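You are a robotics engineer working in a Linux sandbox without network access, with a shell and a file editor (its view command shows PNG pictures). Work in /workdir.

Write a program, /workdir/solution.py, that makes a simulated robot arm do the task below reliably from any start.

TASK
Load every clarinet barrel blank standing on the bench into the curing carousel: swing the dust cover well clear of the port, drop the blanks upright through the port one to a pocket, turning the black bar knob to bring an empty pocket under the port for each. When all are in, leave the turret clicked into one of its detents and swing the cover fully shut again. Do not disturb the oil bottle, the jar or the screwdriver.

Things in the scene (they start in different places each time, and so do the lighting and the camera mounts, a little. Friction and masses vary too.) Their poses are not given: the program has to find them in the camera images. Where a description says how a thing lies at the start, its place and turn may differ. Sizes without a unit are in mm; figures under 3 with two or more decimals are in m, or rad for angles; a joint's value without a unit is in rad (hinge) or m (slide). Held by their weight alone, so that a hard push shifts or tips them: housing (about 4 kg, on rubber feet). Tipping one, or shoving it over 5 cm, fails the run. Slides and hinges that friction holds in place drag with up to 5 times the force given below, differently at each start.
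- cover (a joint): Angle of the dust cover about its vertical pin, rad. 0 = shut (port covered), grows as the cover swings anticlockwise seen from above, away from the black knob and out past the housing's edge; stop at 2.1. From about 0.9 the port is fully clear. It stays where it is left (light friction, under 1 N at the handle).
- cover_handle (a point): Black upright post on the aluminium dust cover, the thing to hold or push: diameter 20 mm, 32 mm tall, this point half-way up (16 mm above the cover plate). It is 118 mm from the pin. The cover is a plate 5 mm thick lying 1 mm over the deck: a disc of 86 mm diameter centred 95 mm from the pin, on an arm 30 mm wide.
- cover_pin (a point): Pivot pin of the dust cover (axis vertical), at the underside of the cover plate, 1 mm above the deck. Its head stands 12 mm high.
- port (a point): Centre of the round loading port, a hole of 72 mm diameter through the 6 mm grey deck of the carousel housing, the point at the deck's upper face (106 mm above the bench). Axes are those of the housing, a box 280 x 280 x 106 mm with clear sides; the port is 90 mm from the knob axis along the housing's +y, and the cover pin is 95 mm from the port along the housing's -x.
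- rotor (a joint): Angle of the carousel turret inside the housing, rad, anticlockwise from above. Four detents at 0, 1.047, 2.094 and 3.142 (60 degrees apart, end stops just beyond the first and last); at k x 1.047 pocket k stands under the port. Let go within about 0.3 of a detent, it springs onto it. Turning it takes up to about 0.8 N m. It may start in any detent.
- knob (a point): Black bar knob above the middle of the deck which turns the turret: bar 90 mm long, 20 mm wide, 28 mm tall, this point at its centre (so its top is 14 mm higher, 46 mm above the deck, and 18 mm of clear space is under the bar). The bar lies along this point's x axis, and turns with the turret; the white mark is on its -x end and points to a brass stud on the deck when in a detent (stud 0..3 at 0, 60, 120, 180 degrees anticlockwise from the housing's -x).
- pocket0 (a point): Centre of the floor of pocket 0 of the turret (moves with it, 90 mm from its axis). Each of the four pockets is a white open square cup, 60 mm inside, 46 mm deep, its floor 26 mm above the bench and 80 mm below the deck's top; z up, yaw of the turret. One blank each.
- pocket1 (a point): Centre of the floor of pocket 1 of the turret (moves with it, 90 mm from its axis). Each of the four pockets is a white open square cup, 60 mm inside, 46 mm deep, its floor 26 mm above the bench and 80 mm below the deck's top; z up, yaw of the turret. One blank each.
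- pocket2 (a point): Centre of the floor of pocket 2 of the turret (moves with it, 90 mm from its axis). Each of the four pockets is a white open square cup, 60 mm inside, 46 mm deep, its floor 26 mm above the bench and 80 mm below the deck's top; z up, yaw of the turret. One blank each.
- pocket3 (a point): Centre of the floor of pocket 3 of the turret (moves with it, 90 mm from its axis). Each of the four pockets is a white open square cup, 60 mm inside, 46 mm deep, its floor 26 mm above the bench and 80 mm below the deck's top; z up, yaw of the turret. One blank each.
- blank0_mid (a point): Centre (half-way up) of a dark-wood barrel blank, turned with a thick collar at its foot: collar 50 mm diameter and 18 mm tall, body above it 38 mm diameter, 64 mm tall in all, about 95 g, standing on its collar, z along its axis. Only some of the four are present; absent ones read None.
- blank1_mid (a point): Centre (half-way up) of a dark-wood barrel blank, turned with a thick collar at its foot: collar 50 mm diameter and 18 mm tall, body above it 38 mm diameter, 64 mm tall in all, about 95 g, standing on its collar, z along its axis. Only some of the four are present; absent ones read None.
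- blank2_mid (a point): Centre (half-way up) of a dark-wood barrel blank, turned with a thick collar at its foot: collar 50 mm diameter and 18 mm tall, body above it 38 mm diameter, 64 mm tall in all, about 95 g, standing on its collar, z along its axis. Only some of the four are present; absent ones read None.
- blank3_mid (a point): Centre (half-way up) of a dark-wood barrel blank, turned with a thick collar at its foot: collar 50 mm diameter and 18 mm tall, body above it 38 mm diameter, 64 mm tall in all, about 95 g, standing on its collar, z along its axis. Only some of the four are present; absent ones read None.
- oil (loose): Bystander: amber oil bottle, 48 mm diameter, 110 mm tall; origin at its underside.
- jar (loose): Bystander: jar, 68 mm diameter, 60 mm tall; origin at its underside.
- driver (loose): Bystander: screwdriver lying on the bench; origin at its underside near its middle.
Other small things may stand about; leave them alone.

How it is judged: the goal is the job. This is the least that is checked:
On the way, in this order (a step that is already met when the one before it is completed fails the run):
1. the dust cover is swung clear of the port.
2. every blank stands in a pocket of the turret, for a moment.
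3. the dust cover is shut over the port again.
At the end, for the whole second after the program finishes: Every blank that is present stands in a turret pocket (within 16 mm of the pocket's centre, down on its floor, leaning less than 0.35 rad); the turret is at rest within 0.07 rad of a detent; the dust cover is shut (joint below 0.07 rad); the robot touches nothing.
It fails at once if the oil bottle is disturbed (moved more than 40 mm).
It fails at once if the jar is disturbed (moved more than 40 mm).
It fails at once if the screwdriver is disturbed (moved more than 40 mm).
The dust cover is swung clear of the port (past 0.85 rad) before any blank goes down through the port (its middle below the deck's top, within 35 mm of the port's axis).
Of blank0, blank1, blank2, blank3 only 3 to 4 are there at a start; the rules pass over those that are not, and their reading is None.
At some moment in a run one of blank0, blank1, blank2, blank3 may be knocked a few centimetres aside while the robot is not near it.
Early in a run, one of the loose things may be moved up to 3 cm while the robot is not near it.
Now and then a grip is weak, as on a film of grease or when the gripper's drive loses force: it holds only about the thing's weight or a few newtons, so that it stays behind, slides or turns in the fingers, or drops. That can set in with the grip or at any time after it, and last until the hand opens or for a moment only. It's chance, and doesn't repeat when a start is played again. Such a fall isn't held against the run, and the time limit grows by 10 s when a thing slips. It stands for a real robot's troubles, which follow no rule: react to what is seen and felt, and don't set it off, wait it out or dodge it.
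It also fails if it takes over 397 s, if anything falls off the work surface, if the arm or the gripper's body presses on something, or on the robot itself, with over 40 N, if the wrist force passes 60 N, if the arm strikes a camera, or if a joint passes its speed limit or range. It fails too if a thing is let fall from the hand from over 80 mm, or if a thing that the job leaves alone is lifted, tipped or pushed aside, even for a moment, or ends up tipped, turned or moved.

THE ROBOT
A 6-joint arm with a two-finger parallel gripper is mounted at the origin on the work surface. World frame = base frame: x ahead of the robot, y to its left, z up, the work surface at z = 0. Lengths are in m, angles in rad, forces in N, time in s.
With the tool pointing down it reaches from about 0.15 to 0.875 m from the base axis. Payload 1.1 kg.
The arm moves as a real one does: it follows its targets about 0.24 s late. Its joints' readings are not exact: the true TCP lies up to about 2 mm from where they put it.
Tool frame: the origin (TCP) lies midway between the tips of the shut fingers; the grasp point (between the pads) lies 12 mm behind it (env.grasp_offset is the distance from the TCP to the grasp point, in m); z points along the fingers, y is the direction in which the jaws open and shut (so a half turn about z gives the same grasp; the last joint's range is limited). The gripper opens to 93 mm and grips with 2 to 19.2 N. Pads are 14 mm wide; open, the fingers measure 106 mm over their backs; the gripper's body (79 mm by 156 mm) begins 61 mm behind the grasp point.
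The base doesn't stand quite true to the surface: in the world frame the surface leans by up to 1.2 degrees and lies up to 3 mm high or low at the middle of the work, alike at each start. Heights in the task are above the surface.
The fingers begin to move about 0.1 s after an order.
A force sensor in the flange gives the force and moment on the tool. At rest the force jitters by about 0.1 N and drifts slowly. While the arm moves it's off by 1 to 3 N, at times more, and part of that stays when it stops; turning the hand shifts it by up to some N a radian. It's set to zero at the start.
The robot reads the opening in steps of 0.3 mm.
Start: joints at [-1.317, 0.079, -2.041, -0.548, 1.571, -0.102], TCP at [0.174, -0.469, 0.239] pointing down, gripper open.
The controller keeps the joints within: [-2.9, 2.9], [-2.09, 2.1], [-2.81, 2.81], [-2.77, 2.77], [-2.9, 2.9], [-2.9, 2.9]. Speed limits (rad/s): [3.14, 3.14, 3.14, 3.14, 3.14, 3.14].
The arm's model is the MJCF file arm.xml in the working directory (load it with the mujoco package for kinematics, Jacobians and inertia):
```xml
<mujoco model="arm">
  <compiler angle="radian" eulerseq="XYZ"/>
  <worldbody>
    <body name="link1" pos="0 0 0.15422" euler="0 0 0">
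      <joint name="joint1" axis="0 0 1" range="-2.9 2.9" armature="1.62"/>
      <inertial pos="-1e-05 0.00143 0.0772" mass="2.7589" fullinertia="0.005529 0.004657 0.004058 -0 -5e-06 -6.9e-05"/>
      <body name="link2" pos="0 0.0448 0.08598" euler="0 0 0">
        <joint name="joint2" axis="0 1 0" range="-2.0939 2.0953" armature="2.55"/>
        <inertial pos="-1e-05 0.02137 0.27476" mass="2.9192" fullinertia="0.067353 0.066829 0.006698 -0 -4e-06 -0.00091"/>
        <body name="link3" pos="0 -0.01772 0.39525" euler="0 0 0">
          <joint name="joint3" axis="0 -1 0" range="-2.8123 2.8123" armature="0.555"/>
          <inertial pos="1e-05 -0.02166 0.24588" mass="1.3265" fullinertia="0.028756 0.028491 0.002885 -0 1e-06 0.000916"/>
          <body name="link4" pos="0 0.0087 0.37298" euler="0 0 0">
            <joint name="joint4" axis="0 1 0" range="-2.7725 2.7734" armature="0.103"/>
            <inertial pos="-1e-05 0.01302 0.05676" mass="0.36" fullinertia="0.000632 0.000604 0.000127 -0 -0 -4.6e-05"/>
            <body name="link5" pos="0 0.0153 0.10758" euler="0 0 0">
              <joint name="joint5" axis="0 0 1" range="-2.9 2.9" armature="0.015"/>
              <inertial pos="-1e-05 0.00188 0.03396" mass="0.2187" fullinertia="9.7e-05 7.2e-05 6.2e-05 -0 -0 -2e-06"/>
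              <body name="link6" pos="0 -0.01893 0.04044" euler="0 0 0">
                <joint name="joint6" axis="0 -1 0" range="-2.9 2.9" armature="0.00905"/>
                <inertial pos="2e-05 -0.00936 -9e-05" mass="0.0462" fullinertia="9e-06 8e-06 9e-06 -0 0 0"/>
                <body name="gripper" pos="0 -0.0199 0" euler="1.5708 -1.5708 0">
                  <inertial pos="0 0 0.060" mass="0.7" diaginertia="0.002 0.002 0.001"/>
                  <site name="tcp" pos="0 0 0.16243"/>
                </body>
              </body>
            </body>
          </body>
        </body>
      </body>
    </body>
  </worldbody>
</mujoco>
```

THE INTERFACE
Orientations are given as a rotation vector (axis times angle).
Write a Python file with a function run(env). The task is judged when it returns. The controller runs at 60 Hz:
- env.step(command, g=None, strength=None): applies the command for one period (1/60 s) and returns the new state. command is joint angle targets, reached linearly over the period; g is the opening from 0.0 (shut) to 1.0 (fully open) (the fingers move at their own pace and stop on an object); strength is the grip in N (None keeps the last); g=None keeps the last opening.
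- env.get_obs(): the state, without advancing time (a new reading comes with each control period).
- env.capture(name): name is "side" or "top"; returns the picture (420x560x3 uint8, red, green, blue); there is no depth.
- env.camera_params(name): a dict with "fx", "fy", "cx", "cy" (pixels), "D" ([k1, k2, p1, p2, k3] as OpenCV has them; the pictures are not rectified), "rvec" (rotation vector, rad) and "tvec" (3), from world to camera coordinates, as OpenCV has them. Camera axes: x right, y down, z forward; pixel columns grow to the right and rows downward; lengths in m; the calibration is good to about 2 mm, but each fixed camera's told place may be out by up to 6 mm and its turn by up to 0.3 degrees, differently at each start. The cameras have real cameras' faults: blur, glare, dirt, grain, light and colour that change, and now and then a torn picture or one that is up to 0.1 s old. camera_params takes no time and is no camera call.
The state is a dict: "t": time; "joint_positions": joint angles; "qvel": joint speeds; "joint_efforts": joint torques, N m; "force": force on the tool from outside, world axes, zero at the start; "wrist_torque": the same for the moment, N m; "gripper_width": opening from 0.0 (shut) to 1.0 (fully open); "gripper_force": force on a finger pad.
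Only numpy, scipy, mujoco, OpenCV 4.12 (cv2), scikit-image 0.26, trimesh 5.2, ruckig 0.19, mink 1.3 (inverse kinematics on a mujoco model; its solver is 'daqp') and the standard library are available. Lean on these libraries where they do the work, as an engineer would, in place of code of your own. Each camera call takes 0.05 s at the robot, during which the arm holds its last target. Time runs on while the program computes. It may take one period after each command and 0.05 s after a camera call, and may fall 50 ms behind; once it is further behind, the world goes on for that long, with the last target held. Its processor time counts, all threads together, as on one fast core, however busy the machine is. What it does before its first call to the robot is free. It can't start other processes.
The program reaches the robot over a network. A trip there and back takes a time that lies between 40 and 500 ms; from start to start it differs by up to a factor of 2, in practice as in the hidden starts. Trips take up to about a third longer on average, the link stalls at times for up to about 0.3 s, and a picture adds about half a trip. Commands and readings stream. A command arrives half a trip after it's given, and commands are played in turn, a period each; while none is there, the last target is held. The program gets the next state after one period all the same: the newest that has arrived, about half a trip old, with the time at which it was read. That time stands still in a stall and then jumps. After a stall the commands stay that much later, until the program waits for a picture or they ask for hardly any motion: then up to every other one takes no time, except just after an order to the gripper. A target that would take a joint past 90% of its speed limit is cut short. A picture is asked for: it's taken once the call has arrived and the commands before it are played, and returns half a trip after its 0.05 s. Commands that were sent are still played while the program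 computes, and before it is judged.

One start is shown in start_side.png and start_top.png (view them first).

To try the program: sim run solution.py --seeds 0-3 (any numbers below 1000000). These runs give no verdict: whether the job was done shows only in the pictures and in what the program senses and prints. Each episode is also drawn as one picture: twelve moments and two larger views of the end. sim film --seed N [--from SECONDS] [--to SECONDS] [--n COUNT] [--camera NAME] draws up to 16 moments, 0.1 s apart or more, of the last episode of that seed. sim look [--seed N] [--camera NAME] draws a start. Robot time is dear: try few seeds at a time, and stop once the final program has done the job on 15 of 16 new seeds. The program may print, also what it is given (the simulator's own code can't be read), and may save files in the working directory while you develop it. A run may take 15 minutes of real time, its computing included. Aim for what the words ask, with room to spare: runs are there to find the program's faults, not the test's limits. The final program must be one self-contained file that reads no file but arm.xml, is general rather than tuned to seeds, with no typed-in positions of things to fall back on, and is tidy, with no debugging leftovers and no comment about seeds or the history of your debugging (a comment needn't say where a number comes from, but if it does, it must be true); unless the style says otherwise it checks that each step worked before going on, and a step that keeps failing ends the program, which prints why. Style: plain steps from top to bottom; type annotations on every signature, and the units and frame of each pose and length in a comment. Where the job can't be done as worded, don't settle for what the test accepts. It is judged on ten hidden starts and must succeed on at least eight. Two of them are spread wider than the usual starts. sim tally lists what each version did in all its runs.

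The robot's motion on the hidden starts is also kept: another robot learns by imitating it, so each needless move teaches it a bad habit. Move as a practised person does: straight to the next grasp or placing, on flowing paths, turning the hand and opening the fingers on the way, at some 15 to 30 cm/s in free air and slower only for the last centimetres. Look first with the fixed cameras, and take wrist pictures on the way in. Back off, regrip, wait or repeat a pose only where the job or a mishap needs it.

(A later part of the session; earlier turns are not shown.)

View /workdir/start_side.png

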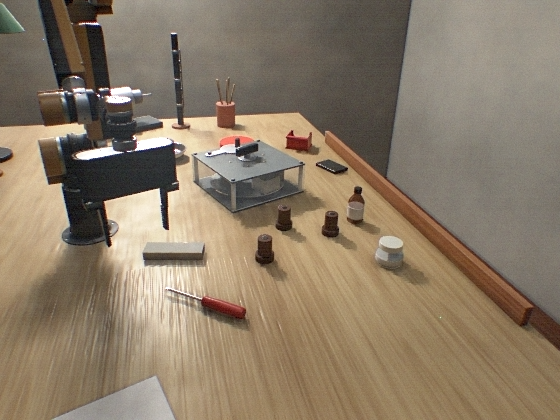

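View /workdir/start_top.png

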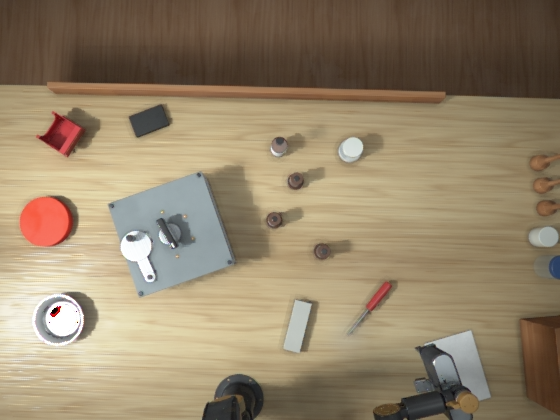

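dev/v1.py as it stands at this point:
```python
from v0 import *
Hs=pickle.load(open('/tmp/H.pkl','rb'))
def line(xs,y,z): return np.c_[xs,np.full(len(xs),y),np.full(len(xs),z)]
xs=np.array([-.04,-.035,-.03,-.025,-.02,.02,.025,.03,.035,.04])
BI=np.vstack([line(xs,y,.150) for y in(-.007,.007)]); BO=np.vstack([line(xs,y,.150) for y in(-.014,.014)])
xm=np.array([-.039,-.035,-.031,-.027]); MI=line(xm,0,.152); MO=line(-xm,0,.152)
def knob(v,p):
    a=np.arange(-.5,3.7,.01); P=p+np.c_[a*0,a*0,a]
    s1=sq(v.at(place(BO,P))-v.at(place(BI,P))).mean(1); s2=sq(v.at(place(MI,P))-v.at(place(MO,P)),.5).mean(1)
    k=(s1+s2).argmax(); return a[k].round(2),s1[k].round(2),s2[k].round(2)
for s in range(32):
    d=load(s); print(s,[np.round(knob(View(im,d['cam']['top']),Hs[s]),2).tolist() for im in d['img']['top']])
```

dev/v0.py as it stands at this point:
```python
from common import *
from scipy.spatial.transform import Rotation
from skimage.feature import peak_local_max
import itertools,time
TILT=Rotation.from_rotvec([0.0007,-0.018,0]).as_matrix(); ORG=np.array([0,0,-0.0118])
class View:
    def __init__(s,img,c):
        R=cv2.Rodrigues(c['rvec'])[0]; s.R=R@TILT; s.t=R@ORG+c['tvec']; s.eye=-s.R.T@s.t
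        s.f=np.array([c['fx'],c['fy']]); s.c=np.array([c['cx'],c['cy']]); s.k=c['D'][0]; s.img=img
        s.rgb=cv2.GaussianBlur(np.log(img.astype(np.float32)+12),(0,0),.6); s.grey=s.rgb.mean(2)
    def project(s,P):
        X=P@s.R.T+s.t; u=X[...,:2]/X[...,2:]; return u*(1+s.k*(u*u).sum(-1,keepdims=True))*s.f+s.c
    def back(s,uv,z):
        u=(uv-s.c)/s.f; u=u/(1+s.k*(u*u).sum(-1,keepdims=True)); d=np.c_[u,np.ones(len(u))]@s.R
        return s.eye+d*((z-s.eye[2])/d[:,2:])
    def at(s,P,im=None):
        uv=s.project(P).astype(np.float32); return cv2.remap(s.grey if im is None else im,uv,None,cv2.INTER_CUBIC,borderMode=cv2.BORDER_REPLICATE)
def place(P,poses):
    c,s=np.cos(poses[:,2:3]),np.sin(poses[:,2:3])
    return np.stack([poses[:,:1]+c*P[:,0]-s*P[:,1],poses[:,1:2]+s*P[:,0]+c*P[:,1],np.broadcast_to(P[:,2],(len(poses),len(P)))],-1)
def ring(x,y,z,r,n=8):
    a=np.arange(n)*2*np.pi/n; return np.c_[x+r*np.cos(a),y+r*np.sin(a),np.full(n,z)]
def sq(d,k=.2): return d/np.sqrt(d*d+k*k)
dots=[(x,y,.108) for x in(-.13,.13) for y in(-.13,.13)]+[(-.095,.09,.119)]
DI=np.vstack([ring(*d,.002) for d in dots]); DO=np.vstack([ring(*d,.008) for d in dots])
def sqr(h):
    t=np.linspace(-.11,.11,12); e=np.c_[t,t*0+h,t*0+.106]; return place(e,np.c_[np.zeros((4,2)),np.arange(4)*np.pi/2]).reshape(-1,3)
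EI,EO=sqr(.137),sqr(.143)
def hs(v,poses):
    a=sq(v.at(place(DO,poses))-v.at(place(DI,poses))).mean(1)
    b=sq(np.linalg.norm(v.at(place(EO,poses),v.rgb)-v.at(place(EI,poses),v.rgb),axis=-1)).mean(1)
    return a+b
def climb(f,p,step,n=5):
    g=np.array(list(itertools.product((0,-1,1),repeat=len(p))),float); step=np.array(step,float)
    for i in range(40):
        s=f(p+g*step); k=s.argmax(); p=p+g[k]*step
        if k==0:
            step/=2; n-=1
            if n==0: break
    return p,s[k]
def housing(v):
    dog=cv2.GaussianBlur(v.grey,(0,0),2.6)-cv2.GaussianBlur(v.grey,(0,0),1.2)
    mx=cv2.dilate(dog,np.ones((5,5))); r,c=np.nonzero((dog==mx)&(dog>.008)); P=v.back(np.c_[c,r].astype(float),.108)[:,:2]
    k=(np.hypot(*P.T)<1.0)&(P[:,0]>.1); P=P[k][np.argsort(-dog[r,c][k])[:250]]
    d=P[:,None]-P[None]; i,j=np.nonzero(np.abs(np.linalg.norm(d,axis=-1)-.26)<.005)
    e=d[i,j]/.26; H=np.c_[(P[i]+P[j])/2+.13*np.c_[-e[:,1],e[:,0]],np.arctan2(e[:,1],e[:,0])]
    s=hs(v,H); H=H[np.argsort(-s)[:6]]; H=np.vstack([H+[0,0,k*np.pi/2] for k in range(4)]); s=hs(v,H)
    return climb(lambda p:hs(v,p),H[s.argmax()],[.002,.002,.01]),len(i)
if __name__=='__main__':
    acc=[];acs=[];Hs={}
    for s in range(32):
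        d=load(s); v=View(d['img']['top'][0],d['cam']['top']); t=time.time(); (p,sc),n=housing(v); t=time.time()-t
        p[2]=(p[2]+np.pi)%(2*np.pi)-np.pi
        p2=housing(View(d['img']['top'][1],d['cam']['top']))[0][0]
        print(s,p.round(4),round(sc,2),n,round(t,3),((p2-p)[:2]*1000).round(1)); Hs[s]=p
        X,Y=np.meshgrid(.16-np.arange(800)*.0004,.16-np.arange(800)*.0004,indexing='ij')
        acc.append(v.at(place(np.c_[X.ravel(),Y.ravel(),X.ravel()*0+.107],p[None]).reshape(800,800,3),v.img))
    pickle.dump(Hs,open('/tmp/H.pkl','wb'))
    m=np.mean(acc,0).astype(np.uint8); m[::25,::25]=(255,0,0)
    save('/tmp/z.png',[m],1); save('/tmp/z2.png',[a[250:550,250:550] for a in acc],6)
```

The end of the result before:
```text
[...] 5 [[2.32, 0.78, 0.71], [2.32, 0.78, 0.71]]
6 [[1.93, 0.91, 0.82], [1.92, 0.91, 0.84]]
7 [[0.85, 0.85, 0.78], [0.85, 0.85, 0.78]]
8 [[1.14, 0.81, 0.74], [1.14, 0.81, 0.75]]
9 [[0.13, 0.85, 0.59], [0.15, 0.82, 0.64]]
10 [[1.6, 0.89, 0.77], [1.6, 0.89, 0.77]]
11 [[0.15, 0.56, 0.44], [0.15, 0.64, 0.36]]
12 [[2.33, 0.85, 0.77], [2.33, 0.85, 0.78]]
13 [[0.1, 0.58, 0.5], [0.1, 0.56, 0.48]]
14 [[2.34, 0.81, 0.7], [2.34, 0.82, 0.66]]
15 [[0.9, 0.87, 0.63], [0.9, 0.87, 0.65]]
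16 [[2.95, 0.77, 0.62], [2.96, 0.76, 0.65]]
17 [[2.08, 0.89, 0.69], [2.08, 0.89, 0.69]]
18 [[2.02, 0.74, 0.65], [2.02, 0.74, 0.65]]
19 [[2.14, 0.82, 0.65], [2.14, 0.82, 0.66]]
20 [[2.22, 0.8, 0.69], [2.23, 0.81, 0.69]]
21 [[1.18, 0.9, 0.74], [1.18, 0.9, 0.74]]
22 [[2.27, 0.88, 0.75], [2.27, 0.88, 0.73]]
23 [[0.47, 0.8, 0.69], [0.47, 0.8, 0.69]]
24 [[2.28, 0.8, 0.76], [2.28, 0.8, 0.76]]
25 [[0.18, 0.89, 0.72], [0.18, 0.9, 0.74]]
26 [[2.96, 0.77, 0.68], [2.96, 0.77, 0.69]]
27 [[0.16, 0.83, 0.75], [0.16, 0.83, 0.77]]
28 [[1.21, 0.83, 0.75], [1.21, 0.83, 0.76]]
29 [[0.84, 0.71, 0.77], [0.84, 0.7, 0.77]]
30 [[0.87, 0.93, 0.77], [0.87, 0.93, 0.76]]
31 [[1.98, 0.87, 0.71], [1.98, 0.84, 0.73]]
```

```bash
cd /workdir/dev; sed -i 's/^for s in range(32):/for s in range(32 if __name__=="__main__" else 0):/' v1.py; python - <<'E'
from v1 import *
d=pickle.load(open('../data/ex1.pkl','rb'))
for t,s,o in d['pics']:
    v=View(t,d['cam']['top']); print(o['t'],knob(v,Hs[0]),climb(lambda p:hs(v,p),Hs[0],[.002,.002,.01]),Hs[0])
E
cd ..; sim film --seed 0 --from 0 --to 50 --n 6 --camera top
```

```text
67.6833 (np.float64(0.95), np.float32(0.78), np.float32(0.74)) (array([0.50015741, 0.16952822, 0.11777547]), np.float32(1.522279)) [0.50090741 0.16977822 0.11902547]
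70.5333 (np.float64(0.95), np.float32(0.78), np.float32(0.74)) (array([0.50015741, 0.16952822, 0.11777547]), np.float32(1.5172899)) [0.50090741 0.16977822 0.11902547]
73.9417 (np.float64(0.94), np.float32(0.8), np.float32(0.75)) (array([0.50065741, 0.17027822, 0.11902547]), np.float32(1.1758311)) [0.50090741 0.16977822 0.11902547]
76.7167 (np.float64(0.95), np.float32(0.78), np.float32(0.79)) (array([0.50040741, 0.16965322, 0.11840047]), np.float32(1.3446674)) [0.50090741 0.16977822 0.11902547]
picture: /workdir/pics/part_0_0.png
```

```bash
cd /workdir/dev; cat > v2.py <<'E'
from v0 import *
exec(open('armlib.txt').read())
def stadium(r,z,half=.056):
    a=np.linspace(-np.pi/2,np.pi/2,15); end=np.c_[r*np.sin(a),half+r*np.cos(a)]
    t=np.linspace(.02,half,5,endpoint=False); side=np.vstack([np.c_[t*0+s*r,t] for s in(-1,1)])
    P=np.vstack([end,side]); P=np.vstack([P,-P]); return np.c_[P,np.full(len(P),-z)]
def lid(v,q,z=.160,r=.019,half=.056,dbg=False):
    p,R=fk(q); p=(p-ORG)@TILT; R=TILT.T@R
    I=stadium(r-.002,z,half)@R.T+p; O=stadium(r+.002,z,half)@R.T+p
    b=(D.xpos[[4,6]]-ORG)@TILT; tip=p-.24*R[:,2]; b[1]=p-.2*R[:,2]; 
    w=np.vstack([np.linspace(b[0],b[1],15),np.linspace(p-.165*R[:,2],tip,8)])
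    dist=np.linalg.norm(v.project(I)[:,None]-v.project(w)[None],axis=-1).min(1)*(v.eye[2]-I[:,2])/v.f[0]
    uv=v.project(O); k=(dist>.032)&(uv[:,1]<412)
    I,O=I[k],O[k]
    f=lambda s: sq(v.at(I+np.c_[s,s[:,0]*0][:,None])-v.at(O+np.c_[s,s[:,0]*0][:,None]),.3).mean(1)
    g=np.array(list(itertools.product(np.arange(-.014,.0141,.0015),repeat=2)))
    s,sc=climb(f,g[f(g).argmax()],[.0008,.0008],3)
    if dbg:
        u=v.project(p-z*R[:,2]).astype(int); im=cv2.resize(cv2.copyMakeBorder(v.img,60,60,60,60,0)[u[1]+10:u[1]+110,u[0]+10:u[0]+110],None,fx=4,fy=4,interpolation=cv2.INTER_CUBIC)
        for x in (v.project((I+O)/2+np.r_[s,0])-u+50+.5)*4: cv2.circle(im,tuple(x.astype(int)),1,(255,0,0),-1)
        return im
    return s,sc
if __name__=='__main__':
  V=[(View(load(s)['img']['top'][0],load(s)['cam']['top']),load(s)['obs']['joint_positions']) for s in range(32)]
  d=pickle.load(open('../data/ex1.pkl','rb')); W=[(View(t,d['cam']['top']),o['joint_positions']) for t,s,o in d['pics']]
  for r,half in((.018,.056),(.019,.056),(.02,.056),(.019,.055),(.019,.057),(.018,.057),(.02,.055)):
    print(r,half,np.mean([lid(v,q,.16,r,half)[1] for v,q in V]).round(3),np.mean([lid(v,q,.16,r,half)[1] for v,q in W]).round(3))
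  for z in(.155,.16,.165):
    S=np.array([lid(v,q,z)[0] for v,q in V])*1000; print(z,S.mean(0).round(1),S.std(0).round(1),[(lid(v,q,z)[0]*1000).round(1) for v,q in V[:1]+W])
  print([round(float(lid(v,q)[1]),2) for v,q in V+W])
  save('/tmp/z.png',[lid(v,q,dbg=True) for v,q in V[:12]+W],4)
E
python v2.py
```

View /tmp/z.png

```text
0.018 0.056 0.788 0.609
0.019 0.056 0.821 0.67
0.02 0.056 0.802 0.624
0.019 0.055 0.82 0.644
0.019 0.057 0.82 0.678
0.018 0.057 0.791 0.642
0.02 0.055 0.805 0.62
0.155 [-2.2 -2.3] [3.4 3.6] [array([ 1.4, -2. ]), array([5.5, 0.3]), array([5.1, 1. ]), array([7.6, 2.7]), array([7.2, 4. ])]
0.16 [-1.2 -0.2] [3.4 3.6] [array([2.3, 0.1]), array([4.8, 0.4]), array([4.9, 1.2]), array([6.6, 0.8]), array([6.8, 2.1])]
0.165 [-0.1  2. ] [3.4 3.6] [array([3.4, 2.3]), array([4.2, 0.4]), array([4.8, 1.4]), array([ 5.5, -0.9]), array([6.4, 0.2])]
[0.88, 0.88, 0.91, 0.82, 0.82, 0.74, 0.82, 0.87, 0.87, 0.81, 0.87, 0.82, 0.82, 0.82, 0.66, 0.84, 0.71, 0.9, 0.82, 0.85, 0.89, 0.83, 0.86, 0.61, 0.81, 0.79, 0.68, 0.84, 0.82, 0.9, 0.82, 0.89, 0.51, 0.78, 0.68, 0.7]
```

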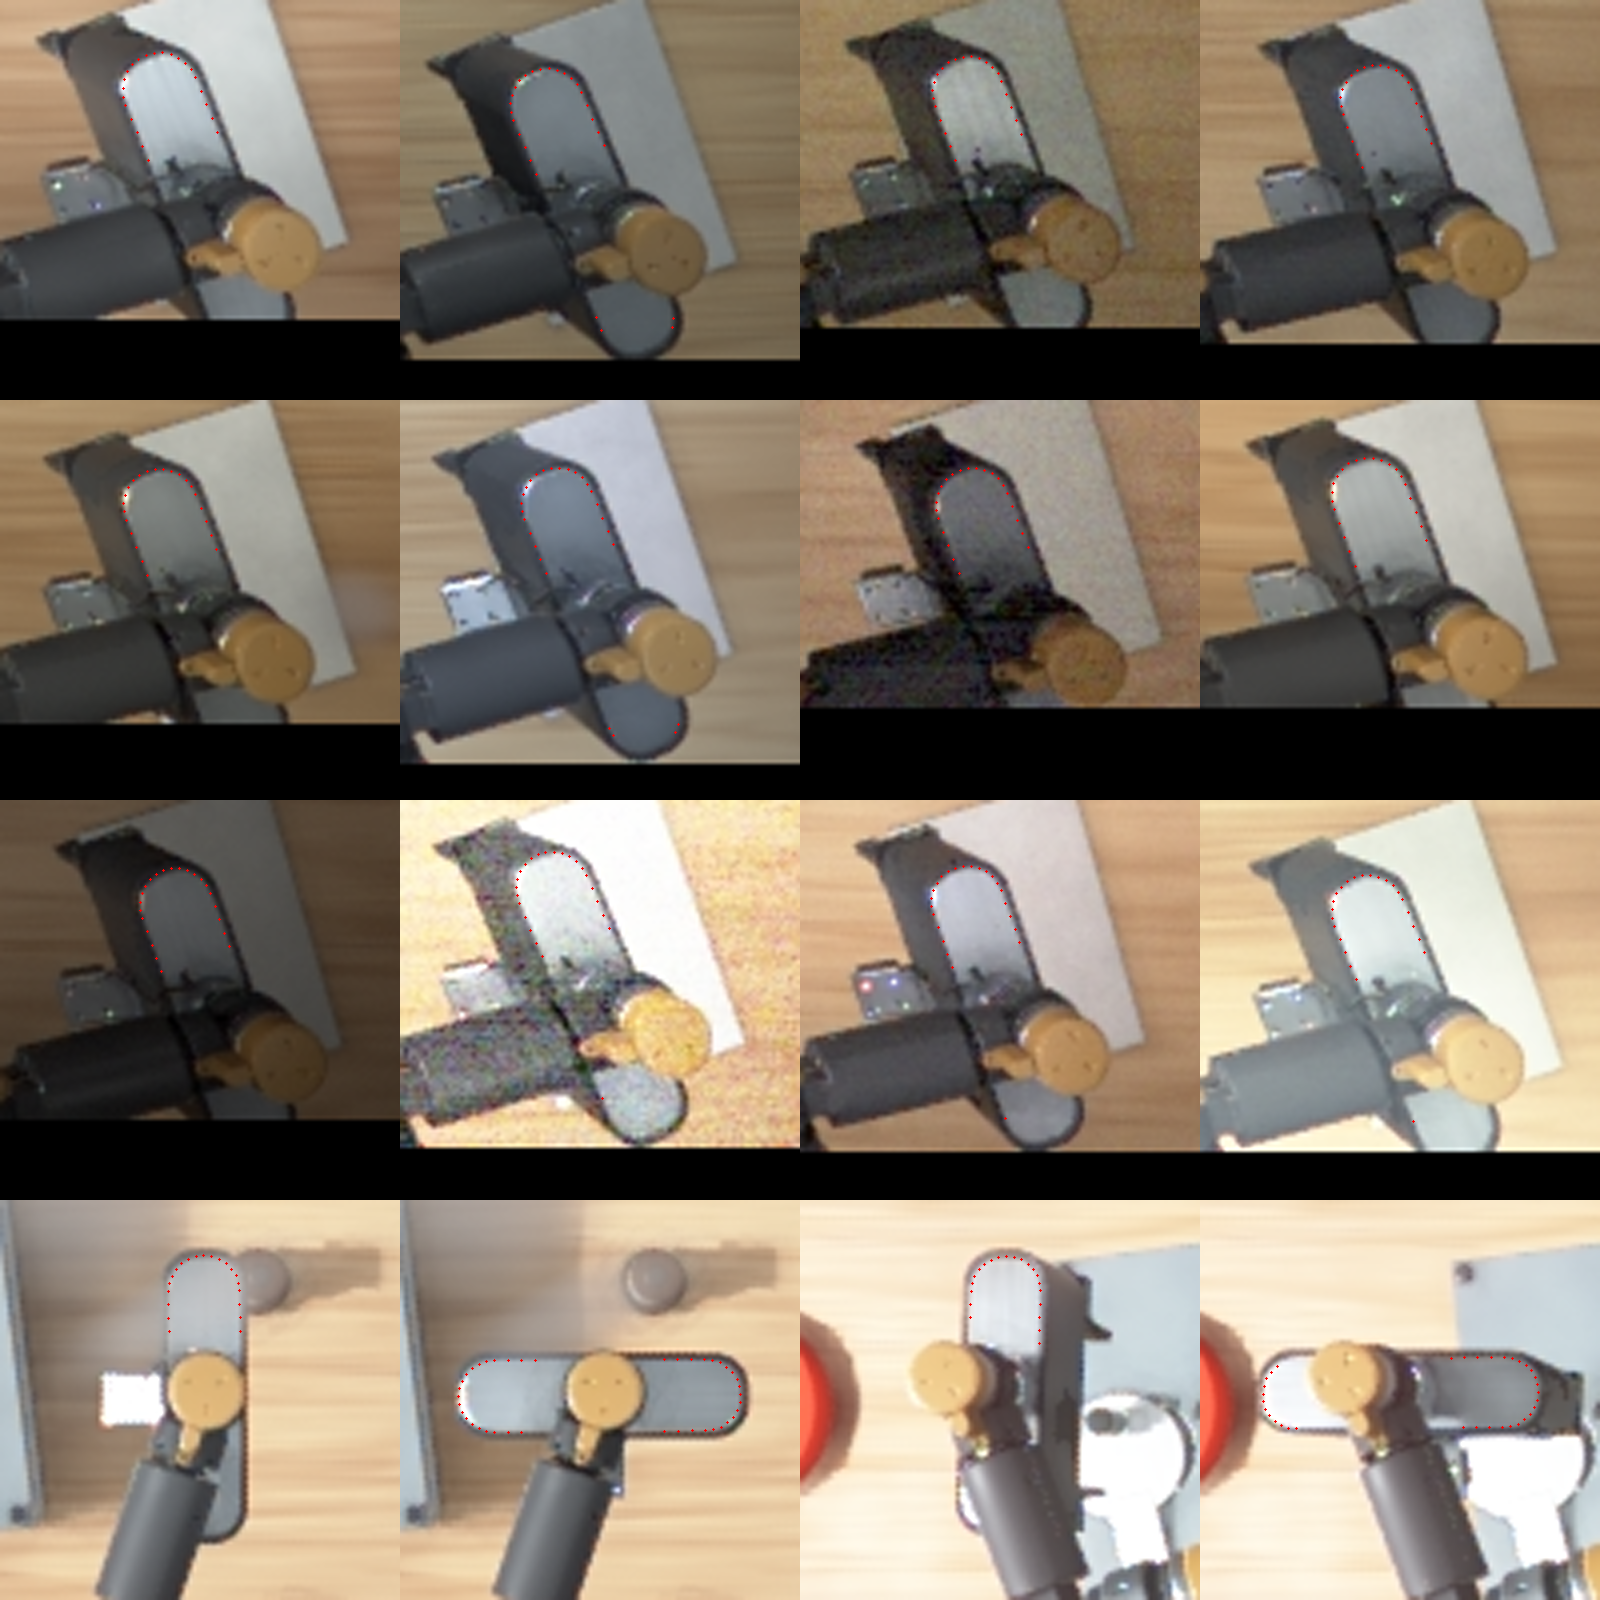

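```bash
cd /workdir/dev; cat > v3.py <<'E'
from v0 import *
Hs=pickle.load(open('/tmp/H.pkl','rb'))
def turned(*st): return [np.vstack([ring(0,0,z0,r0,24),ring(0,0,z1,r1,24)]) for z0,r0,z1,r1 in st]
BLANK=turned((0,.025,.018,.025),(.018,.019,.064,.019))
BOTTLE=turned((0,.024,.07,.024),(.07,.024,.092,.01),(.092,.011,.11,.011))
JAR=turned((0,.034,.04,.034),(.04,.03,.06,.03))
def outline(v,parts):
    hulls=[cv2.convexHull(v.project(p).astype(np.float32))[:,0] for p in parts]; out=[]
    for h in hulls:
        loop=np.vstack([h,h[:1]]); L=np.r_[0,np.cumsum(np.linalg.norm(np.diff(loop,axis=0),axis=1))]
        s=np.arange(0,L[-1],1.2); p=np.c_[np.interp(s,L,loop[:,0]),np.interp(s,L,loop[:,1])]
        t=np.roll(p,-1,0)-np.roll(p,1,0); n=np.c_[t[:,1],-t[:,0]]/np.linalg.norm(t,axis=1)[:,None]
        k=[all(cv2.pointPolygonTest(o,tuple(x),False)<0 for o in hulls if o is not h) for x in p+.5*n]
        out.append(np.c_[p,n][k])
    o=np.vstack(out); return o[:,:2],o[:,2:]
def px(v,uv,im=None): return cv2.remap(v.grey if im is None else im,uv.astype(np.float32),None,cv2.INTER_CUBIC,borderMode=cv2.BORDER_REPLICATE)
def grid(r,st): a=np.arange(-r,r+1e-9,st); return np.array(list(itertools.product(a,a)))
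def match(v,parts,P,r,sign=1,im=None):
    p,n=outline(v,[x+P for x in parts])
    f=lambda s: sq(sign*(px(v,p+n+s[:,None],im)-px(v,p-n+s[:,None],im)),.15).mean(1)
    g=grid(r,1.); s,sc=climb(f,g[f(g).argmax()],[.5,.5],3)
    c=P+[0,0,.03]; return v.back((v.project(c)+s)[None],c[2])[0]-[0,0,.03],sc,s
def cands(v,im,sign=1,sig=4.5):
    dog=sign*(cv2.GaussianBlur(im,(0,0),sig*2)-cv2.GaussianBlur(im,(0,0),sig))
    r,c=np.nonzero((dog==cv2.dilate(dog,np.ones((11,11))))&(dog>.015)); P=v.back(np.c_[c,r].astype(float),.03)*[1,1,0]
    rr=np.hypot(*P.T[:2]); return P[(rr>.18)&(rr<.9)&(P[:,0]>.1)]
def inh(P,H,m):
    d=P[:2]-H[:2]; c,s=np.cos(H[2]),np.sin(H[2]); return max(abs(c*d[0]+s*d[1]),abs(-s*d[0]+c*d[1]))<.14+m
if __name__=='__main__':
  ims=[]
  for s in range(32):
    d=load(s); v=View(d['img']['top'][0],d['cam']['top']); w=View(d['img']['side'][0],d['cam']['side']); t=time.time(); o=[]; im=v.img.copy()
    for P in cands(v,v.grey):
        if inh(P,Hs[s],.01): continue
        Q,a,_=match(v,BLANK,P,4); B,b,_=match(v,BOTTLE,P,5)
        if max(a,b)<.33: continue
        _,a2,sh=match(w,BLANK,Q,4); _,b2,sb=match(w,BOTTLE,B,4)
        to=(w.eye-B)*[1,1,0]; to/=np.linalg.norm(to)
        lab=px(w,(w.project(B+to*.024+np.c_[np.zeros((5,2)),np.linspace(.025,.05,5)])+sb)[None]).mean()-px(w,(w.project(B+to*.012+np.c_[np.zeros((5,2)),np.linspace(.08,.105,5)])+sb)[None]).mean()
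        o.append('(%.2f %.2f| %.2f %.2f| %.2f %.2f %+.1f)'%(*Q[:2],a,a2,b,b2,lab))
    print(s,round(time.time()-t,2),*o,sep='\n   ' if 0 else ' ')
E
python v3.py
```

```text
0 0.12 (0.86 0.25| 0.56 0.28| 0.53 0.21 -0.2) (0.72 -0.12| 0.48 0.58| 0.53 0.92 +0.7) (0.74 -0.18| 0.39 0.15| 0.42 0.08 +0.2) (0.73 -0.15| 0.44 0.19| 0.46 0.90 +0.7) (0.73 -0.30| 0.42 0.28| 0.43 0.21 -0.4) (0.58 -0.50| 0.37 0.09| 0.34 0.08 -0.3) (0.57 -0.43| 0.94 0.98| 0.84 0.46 -1.5) (0.55 -0.17| 0.49 0.87| 0.72 0.50 -1.3) (0.52 0.02| 0.41 0.27| 0.41 0.22 -0.2) (0.42 -0.40| 0.94 0.97| 0.86 0.44 -1.5) (0.41 0.00| 0.45 0.39| 0.46 0.34 +0.1) (0.37 -0.49| 0.42 0.33| 0.39 0.14 +0.3) (0.33 -0.46| 0.44 0.41| 0.47 0.26 -0.9) (0.28 -0.21| 0.45 0.36| 0.45 0.23 -0.6) (0.23 0.23| 0.42 0.55| 0.42 0.44 +0.1) (0.24 -0.20| 0.36 0.27| 0.35 0.17 -0.7) (0.19 0.30| 0.42 0.29| 0.45 0.16 -0.2) (0.18 -0.57| 0.50 0.06| 0.48 0.14 +0.1) (0.18 -0.19| 0.43 0.37| 0.42 0.26 -0.7) (0.11 -0.57| 0.29 0.09| 0.35 0.14 +0.0)
1 0.12 (0.82 0.27| 0.41 0.34| 0.30 0.20 +0.4) (0.80 0.33| 0.53 0.16| 0.46 0.11 +0.1) (0.77 -0.05| 0.66 0.68| 0.82 0.92 +0.7) (0.71 -0.07| 0.69 0.26| 0.69 0.08 -0.0) (0.71 -0.28| 0.51 0.50| 0.52 0.21 -0.5) (0.66 0.39| 0.34 0.43| 0.39 0.44 -0.3) (0.62 -0.12| 0.93 0.98| 0.89 0.43 -1.2) (0.56 -0.13| 0.37 0.20| 0.34 0.13 +0.3) (0.50 0.30| 0.38 0.27| 0.35 0.14 +0.3) (0.50 -0.28| 0.91 0.98| 0.87 0.40 -1.1) (0.42 -0.30| 0.32 0.08| 0.33 0.14 +0.0) (0.40 -0.42| 0.89 0.97| 0.80 0.31 -1.2) (0.31 -0.49| 0.40 0.29| 0.39 0.18 -0.9) (0.28 0.56| 0.40 0.28| 0.37 0.13 -0.4) (0.22 0.25| 0.44 0.54| 0.49 0.22 +0.3) (0.20 0.31| 0.44 0.34| 0.51 0.44 +0.1) (0.18 0.50| 0.40 0.23| 0.36 0.18 -1.3) (0.14 -0.16| 0.40 0.32| 0.43 0.25 -0.3) (0.09 -0.58| 0.46 0.19| 0.47 0.04 -0.0)
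2 0.17 (0.86 0.26| 0.55 0.25| 0.58 0.26 +0.0) (0.78 -0.10| 0.67 0.69| 0.63 0.96 +0.9) (0.72 -0.30| 0.42 0.47| 0.47 0.27 -0.4) (0.66 -0.09| 0.37 0.24| 0.40 0.37 -0.1) (0.60 -0.08| 0.39 0.26| 0.49 0.30 -0.1) (0.58 0.61| 0.44 0.65| 0.28 0.38 -1.0) (0.58 -0.42| 0.95 0.97| 0.83 0.53 -1.1) (0.58 -0.49| 0.37 0.28| 0.35 0.19 -0.3) (0.53 -0.07| 0.42 0.25| 0.41 0.22 +0.0) (0.51 0.52| 0.37 0.48| 0.31 0.26 -0.6) (0.48 -0.11| 0.37 0.67| 0.80 0.38 -0.8) (0.47 -0.26| 0.84 0.85| 0.78 0.40 -0.0) (0.46 -0.12| 0.39 0.62| 0.37 0.39 -0.7) (0.47 -0.32| 0.43 0.52| 0.44 0.61 +0.9) (0.42 -0.05| 0.37 0.32| 0.37 0.27 +0.0) (0.39 -0.46| 0.48 0.35| 0.55 0.22 -0.7) (0.37 -0.31| 0.91 0.82| 0.85 0.41 -1.4) (0.34 -0.44| 0.39 0.48| 0.43 0.46 -0.1) (0.26 0.47| 0.42 0.57| 0.32 0.39 -1.3) (0.27 0.57| 0.34 0.57| 0.17 0.33 -1.1) (0.27 -0.21| 0.38 0.36| 0.46 0.19 -0.6) (0.23 0.22| 0.47 0.28| 0.50 0.28 +0.4) (0.19 0.23| 0.58 0.10| 0.57 0.13 +0.5) (0.18 0.48| 0.62 0.25| 0.64 0.11 -0.7) (0.19 0.30| 0.50 0.01| 0.54 0.13 +0.5) (0.18 -0.19| 0.39 0.37| 0.42 0.13 -0.6) (0.18 -0.57| 0.52 0.06| 0.50 0.13 -0.0) (0.11 -0.58| 0.32 0.05| 0.44 0.03 +0.1)
3 0.14 (0.85 0.25| 0.54 0.32| 0.58 0.27 +0.2) (0.82 0.32| 0.46 0.24| 0.53 0.22 +0.6) (0.82 0.32| 0.44 0.29| 0.52 0.22 +0.6) (0.73 -0.33| 0.31 0.48| 0.38 0.23 -0.6) (0.71 -0.09| 0.55 0.57| 0.51 0.96 +0.8) (0.71 -0.13| 0.47 0.27| 0.45 0.94 +0.8) (0.59 -0.02| 0.46 0.36| 0.46 0.33 -0.8) (0.59 -0.12| 0.33 0.32| 0.29 0.24 -0.1) (0.59 -0.33| 0.93 0.72| 0.84 0.46 -0.3) (0.55 -0.42| 0.89 0.73| 0.80 0.76 -0.4) (0.55 -0.49| 0.43 0.22| 0.42 0.35 +0.5) (0.49 0.53| 0.39 0.34| 0.24 0.29 +0.6) (0.50 0.53| 0.39 0.35| 0.24 0.29 +0.6) (0.51 -0.15| 0.89 0.58| 0.90 0.28 -0.6) (0.51 -0.23| 0.90 0.75| 0.89 0.47 -1.2) (0.51 -0.31| 0.49 0.37| 0.51 0.52 +1.2) (0.47 0.61| 0.38 0.58| 0.40 0.36 -0.1) (0.43 -0.03| 0.32 0.27| 0.34 0.15 +0.2) (0.35 0.28| 0.20 0.42| 0.40 0.21 +0.1) (0.29 -0.50| 0.42 0.38| 0.46 0.18 -0.5) (0.28 -0.22| 0.38 0.36| 0.41 0.15 -0.8) (0.27 0.56| 0.40 0.56| 0.14 0.10 +0.2) (0.25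 0.45| 0.37 0.38| 0.30 0.19 -1.4) (0.19 0.45| 0.50 0.31| 0.54 0.14 -1.2) (0.17 -0.20| 0.45 0.33| 0.45 0.32 -0.9) (0.17 -0.57| 0.50 0.09| 0.48 0.11 +0.0) (0.09 -0.60| 0.41 0.03| 0.32 0.04 +0.1)
4 0.14 (0.85 0.25| 0.54 0.38| 0.58 0.24 -0.5) (0.81 0.32| 0.40 0.15| 0.49 0.29 +0.4) (0.82 0.32| 0.36 0.15| 0.50 0.29 +0.4) (0.77 -0.16| 0.40 0.41| 0.40 0.90 +0.8) (0.73 -0.13| 0.31 0.15| 0.35 0.13 -0.5) (0.71 -0.04| 0.42 0.31| 0.47 0.32 -0.5) (0.68 -0.38| 0.40 0.54| 0.47 0.29 +0.0) (0.68 -0.22| 0.90 0.71| 0.81 0.34 -1.1) (0.68 -0.27| 0.45 0.31| 0.49 0.35 -1.1) (0.61 -0.05| 0.29 0.38| 0.33 0.28 -0.2) (0.60 -0.26| 0.93 0.82| 0.86 0.40 -1.3) (0.60 -0.34| 0.36 0.32| 0.33 0.50 +1.4) (0.57 0.61| 0.38 0.54| 0.26 0.33 -0.4) (0.55 -0.19| 0.41 0.55| 0.36 0.43 +1.0) (0.56 -0.11| 0.81 0.74| 0.82 0.45 -1.0) (0.54 -0.43| 0.90 0.96| 0.79 0.42 -1.3) (0.54 -0.51| 0.41 0.32| 0.43 0.40 +1.1) (0.50 0.52| 0.41 0.40| 0.21 0.27 -0.0) (0.34 -0.50| 0.44 0.44| 0.47 0.21 -0.7) (0.30 -0.47| 0.39 0.37| 0.45 0.30 -1.1) (0.26 -0.22| 0.37 0.28| 0.37 0.23 -0.6) (0.22 0.24| 0.51 0.35| 0.44 0.43 -0.3) (0.18 0.48| 0.54 0.22| 0.55 0.17 -0.9) (0.18 0.29| 0.34 0.37| 0.43 0.20 -0.3) (0.17 -0.19| 0.50 0.40| 0.48 0.21 -0.6) (0.18 -0.56| 0.46 0.13| 0.45 0.11 +0.1)
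5 0.15 (0.83 0.26| 0.36 0.22| 0.27 0.23 +0.8) (0.81 0.32| 0.45 0.27| 0.33 0.16 +0.3) (0.72 -0.09| 0.55 0.54| 0.61 0.92 +0.4) (0.72 0.51| 0.56 0.67| 0.46 0.50 +0.0) (0.72 -0.30| 0.57 0.43| 0.57 0.32 -0.7) (0.68 -0.13| 0.58 0.69| 0.51 0.33 -0.6) (0.57 -0.02| 0.39 0.42| 0.36 0.30 -0.3) (0.57 0.60| 0.34 0.61| 0.15 0.43 -1.0) (0.55 0.02| 0.40 0.36| 0.41 0.33 -0.2) (0.53 -0.25| 0.95 0.98| 0.90 0.54 -1.9) (0.49 0.02| 0.35 0.32| 0.36 0.27 -0.2) (0.49 -0.30| 0.41 0.29| 0.44 0.22 -0.2) (0.43 0.01| 0.29 0.45| 0.34 0.30 -0.4) (0.42 -0.27| 0.92 0.83| 0.87 0.30 -1.8) (0.41 -0.38| 0.94 0.74| 0.86 0.67 -0.9) (0.38 -0.32| 0.40 0.09| 0.40 0.05 -0.5) (0.37 -0.43| 0.42 0.19| 0.43 0.34 -0.1) (0.38 0.31| 0.25 0.46| 0.44 0.20 -0.1) (0.31 -0.04| 0.34 0.31| 0.34 0.19 +0.1) (0.30 -0.47| 0.50 0.33| 0.50 0.17 -0.7) (0.27 -0.42| 0.45 0.43| 0.43 0.19 -0.8) (0.27 0.54| 0.35 0.64| 0.34 0.42 -1.9) (0.26 -0.20| 0.34 0.36| 0.32 0.18 -0.5) (0.22 0.24| 0.40 0.66| 0.42 0.23 -0.3) (0.21 0.47| 0.36 0.41| 0.29 0.56 -1.7) (0.21 0.30| 0.41 0.36| 0.50 0.24 -0.2) (0.19 -0.19| 0.33 0.30| 0.31 0.26 +1.1) (0.16 -0.58| 0.39 0.04| 0.35 0.05 +0.0) (0.15 0.49| 0.54 0.33| 0.56 0.34 -1.2)
6 0.13 (0.85 0.25| 0.59 0.30| 0.59 0.31 -0.2) (0.82 0.32| 0.52 0.31| 0.59 0.30 +0.2) (0.78 -0.09| 0.53 0.61| 0.41 0.84 +0.8) (0.77 -0.32| 0.48 0.20| 0.45 0.15 -0.4) (0.59 -0.09| 0.39 0.17| 0.40 0.24 -0.1) (0.58 -0.52| 0.42 0.14| 0.37 0.06 -0.3) (0.56 0.53| 0.40 0.63| 0.36 0.36 -0.6) (0.54 -0.46| 0.94 0.98| 0.84 0.41 -1.4) (0.50 -0.12| 0.96 0.70| 0.96 0.40 -0.6) (0.47 0.61| 0.41 0.52| 0.49 0.39 -0.2) (0.47 -0.40| 0.46 0.21| 0.40 0.16 -0.3) (0.43 -0.33| 0.90 0.98| 0.83 0.51 -1.1) (0.37 -0.51| 0.37 0.41| 0.37 0.23 -1.0) (0.31 -0.48| 0.35 0.34| 0.34 0.22 -1.1) (0.30 0.48| 0.43 0.55| 0.46 0.28 -0.7) (0.29 -0.21| 0.51 0.43| 0.51 0.25 -0.6) (0.23 0.45| 0.46 0.57| 0.35 0.31 -0.7) (0.22 0.30| 0.54 0.44| 0.44 0.34 +0.2) (0.19 0.23| 0.62 0.40| 0.60 0.28 +0.2) (0.18 0.52| 0.46 0.27| 0.42 0.23 -1.3) (0.18 0.29| 0.41 0.22| 0.39 0.17 +0.2) (0.16 -0.57|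 0.68 0.06| 0.64 0.11 +0.1)
7 0.15 (0.85 0.25| 0.57 0.29| 0.58 0.33 -0.2) (0.82 0.32| 0.48 0.16| 0.55 0.23 +0.2) (0.77 -0.17| 0.39 0.26| 0.25 0.21 +0.2) (0.75 0.02| 0.40 0.23| 0.34 0.19 -0.0) (0.73 -0.06| 0.36 0.29| 0.31 0.41 -0.3) (0.70 -0.36| 0.45 0.22| 0.53 0.27 -0.2) (0.57 0.61| 0.33 0.50| 0.21 0.27 -0.3) (0.54 -0.28| 0.47 0.44| 0.49 0.36 +0.7) (0.53 -0.21| 0.89 0.77| 0.87 0.44 -0.6) (0.50 -0.44| 0.34 0.21| 0.36 0.19 -0.4) (0.49 -0.14| 0.93 0.76| 0.93 0.43 -0.6) (0.49 -0.37| 0.95 0.93| 0.86 0.55 -0.8) (0.46 -0.06| 0.40 0.32| 0.39 0.32 -0.1) (0.37 -0.54| 0.42 0.35| 0.42 0.22 -0.9) (0.32 -0.49| 0.40 0.37| 0.34 0.24 -0.9) (0.27 0.55| 0.36 0.45| 0.36 0.30 -0.5) (0.26 -0.21| 0.36 0.32| 0.33 0.12 -0.4) (0.22 0.22| 0.36 0.39| 0.34 0.24 -0.2) (0.19 0.45| 0.50 0.14| 0.42 0.06 -0.7) (0.21 0.30| 0.38 0.17| 0.39 0.08 -0.2) (0.19 0.23| 0.64 0.26| 0.61 0.22 +0.1) (0.18 0.53| 0.37 0.14| 0.10 0.06 -0.7) (0.18 0.29| 0.43 0.24| 0.44 0.14 -0.2) (0.18 -0.19| 0.44 0.33| 0.45 0.15 -0.6) (0.18 -0.57| 0.49 0.07| 0.45 0.07 -0.0)
8 0.14 (0.85 0.25| 0.54 0.32| 0.57 0.26 -0.1) (0.82 0.32| 0.51 0.20| 0.57 0.14 +0.2) (0.82 0.32| 0.48 0.20| 0.56 0.15 +0.2) (0.76 -0.27| 0.34 0.12| 0.33 0.10 -0.0) (0.74 -0.15| 0.50 0.63| 0.51 0.94 +0.7) (0.75 -0.38| 0.36 0.37| 0.44 0.23 -0.5) (0.69 0.15| 0.35 0.13| 0.35 0.05 -0.3) (0.65 0.30| 0.37 0.09| 0.43 0.16 +0.0) (0.67 0.03| 0.35 0.47| 0.36 0.27 -0.5) (0.60 -0.24| 0.95 0.82| 0.89 0.33 -1.0) (0.57 0.61| 0.35 0.30| 0.34 0.15 -0.3) (0.57 -0.42| 0.37 0.17| 0.35 0.29 +0.0) (0.56 -0.34| 0.96 0.78| 0.90 0.60 +0.1) (0.53 0.01| 0.43 0.26| 0.43 0.25 -0.1) (0.51 0.52| 0.41 0.18| 0.26 0.34 +0.4) (0.47 0.59| 0.36 0.39| 0.46 0.24 +0.0) (0.47 0.02| 0.37 0.22| 0.41 0.19 -0.1) (0.47 -0.34| 0.39 0.34| 0.42 0.16 -0.4) (0.46 -0.26| 0.93 0.97| 0.88 0.45 -1.0) (0.40 0.33| 0.26 0.00| 0.37 0.17 +0.4) (0.32 -0.55| 0.45 0.32| 0.47 0.22 -0.9) (0.28 0.48| 0.41 0.65| 0.45 0.40 -0.4) (0.29 -0.21| 0.42 0.37| 0.44 0.27 -0.6) (0.23 0.45| 0.47 0.49| 0.38 0.32 -1.0) (0.22 0.24| 0.45 0.43| 0.43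 0.37 +0.1) (0.19 0.46| 0.58 0.12| 0.54 0.33 -1.0) (0.18 0.29| 0.54 0.04| 0.61 0.12 +0.0) (0.19 -0.19| 0.40 0.37| 0.43 0.24 -0.7) (0.17 -0.58| 0.58 0.04| 0.54 0.07 -0.0)
9 0.11 (0.84 0.26| 0.32 0.17| 0.51 0.21 +0.6) (0.81 -0.10| 0.38 0.16| 0.41 0.91 +0.5) (0.72 -0.32| 0.33 0.48| 0.36 0.34 -0.7) (0.64 0.03| 0.34 0.28| 0.36 0.22 -0.2) (0.64 -0.32| 0.94 0.97| 0.82 0.41 -1.2) (0.63 -0.15| 0.92 0.88| 0.84 0.48 -1.2) (0.53 0.01| 0.34 0.17| 0.40 0.17 -0.2) (0.49 -0.23| 0.91 0.86| 0.85 0.35 -1.2) (0.47 0.55| 0.39 0.44| 0.39 0.32 -0.1) (0.42 0.06| 0.35 0.29| 0.37 0.30 -0.2) (0.39 0.13| 0.43 0.23| 0.39 0.33 -0.1) (0.36 -0.29| 0.91 0.97| 0.83 0.43 -1.2) (0.37 0.16| 0.42 0.19| 0.42 0.25 -0.2) (0.34 -0.49| 0.52 0.36| 0.57 0.13 -0.6) (0.32 -0.44| 0.48 0.43| 0.45 0.27 +0.2) (0.27 -0.20| 0.37 0.37| 0.36 0.26 -0.6) (0.19 -0.56| 0.39 0.14| 0.41 0.15 -0.0) (0.18 -0.18| 0.34 0.33| 0.29 0.16 +0.2) (0.17 0.48| 0.58 0.23| 0.45 0.15 -1.1) (0.10 -0.58| 0.42 0.02| 0.41 0.07 +0.1)
10 0.13 (0.85 0.25| 0.51 0.30| 0.58 0.23 -0.2) (0.82 0.32| 0.45 0.20| 0.54 0.19 +0.5) (0.81 0.32| 0.43 0.20| 0.54 0.10 +0.4) (0.77 -0.12| 0.50 0.62| 0.58 0.95 +0.6) (0.72 0.02| 0.34 0.28| 0.34 0.24 -0.5) (0.71 -0.36| 0.47 0.36| 0.53 0.19 -0.4) (0.69 -0.07| 0.39 0.49| 0.31 0.41 -0.3) (0.64 -0.22| 0.37 0.26| 0.34 0.29 +0.0) (0.57 0.61| 0.35 0.61| 0.30 0.34 -0.5) (0.56 -0.52| 0.36 0.26| 0.30 0.26 +0.9) (0.56 -0.45| 0.95 0.97| 0.83 0.49 -0.7) (0.55 -0.28| 0.33 0.25| 0.33 0.26 -0.0) (0.52 0.52| 0.37 0.43| 0.25 0.31 -0.5) (0.55 -0.21| 0.91 0.71| 0.90 0.31 -0.5) (0.44 -0.44| 0.93 0.93| 0.84 0.43 -0.8) (0.45 -0.51| 0.46 0.33| 0.42 0.35 +0.7) (0.42 -0.31| 0.87 0.69| 0.83 0.39 -0.7) (0.40 -0.13| 0.35 0.33| 0.39 0.23 -0.1) (0.36 -0.50| 0.43 0.25| 0.47 0.14 -0.4) (0.33 -0.46| 0.45 0.24| 0.42 0.18 -0.3) (0.27 0.56| 0.38 0.60| 0.35 0.42 -0.1) (0.25 0.46| 0.42 0.62| 0.24 0.39 -0.2) (0.28 -0.21| 0.42 0.29| 0.40 0.27 -0.2) (0.27 -0.39| 0.29 0.17| 0.41 0.09 -0.1) (0.19 0.47| 0.55 0.20| 0.54 0.29 -0.8) (0.22 0.31| 0.41 0.39| 0.59 0.10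 +0.1) (0.23 -0.20| 0.38 0.25| 0.36 0.16 -0.6) (0.20 0.23| 0.55 0.15| 0.46 0.35 +0.1) (0.18 -0.19| 0.40 0.33| 0.42 0.16 -0.5) (0.17 -0.57| 0.55 0.06| 0.53 0.02 +0.0)
11 0.08 (0.84 0.26| 0.33 0.24| 0.44 0.27 +0.4) (0.71 -0.10| 0.52 0.33| 0.63 0.77 +0.6) (0.68 -0.20| 0.84 0.67| 0.70 0.59 -0.5) (0.66 -0.26| 0.33 0.56| 0.31 0.54 -0.4) (0.66 -0.38| 0.32 0.47| 0.36 0.33 +0.2) (0.47 -0.22| 0.81 0.79| 0.74 0.43 -0.5) (0.43 -0.43| 0.82 0.86| 0.65 0.39 -1.2) (0.32 -0.52| 0.38 0.25| 0.31 0.22 -0.9) (0.28 -0.47| 0.35 0.40| 0.33 0.23 -1.0) (0.21 0.24| 0.36 0.41| 0.26 0.38 -0.1) (0.20 0.30| 0.41 0.08| 0.46 0.10 -0.2) (0.18 -0.19| 0.31 0.35| 0.34 0.21 -0.6) (0.19 0.45| 0.46 0.20| 0.55 0.08 -0.7) (0.17 -0.56| 0.38 0.10| 0.39 0.06 -0.2)
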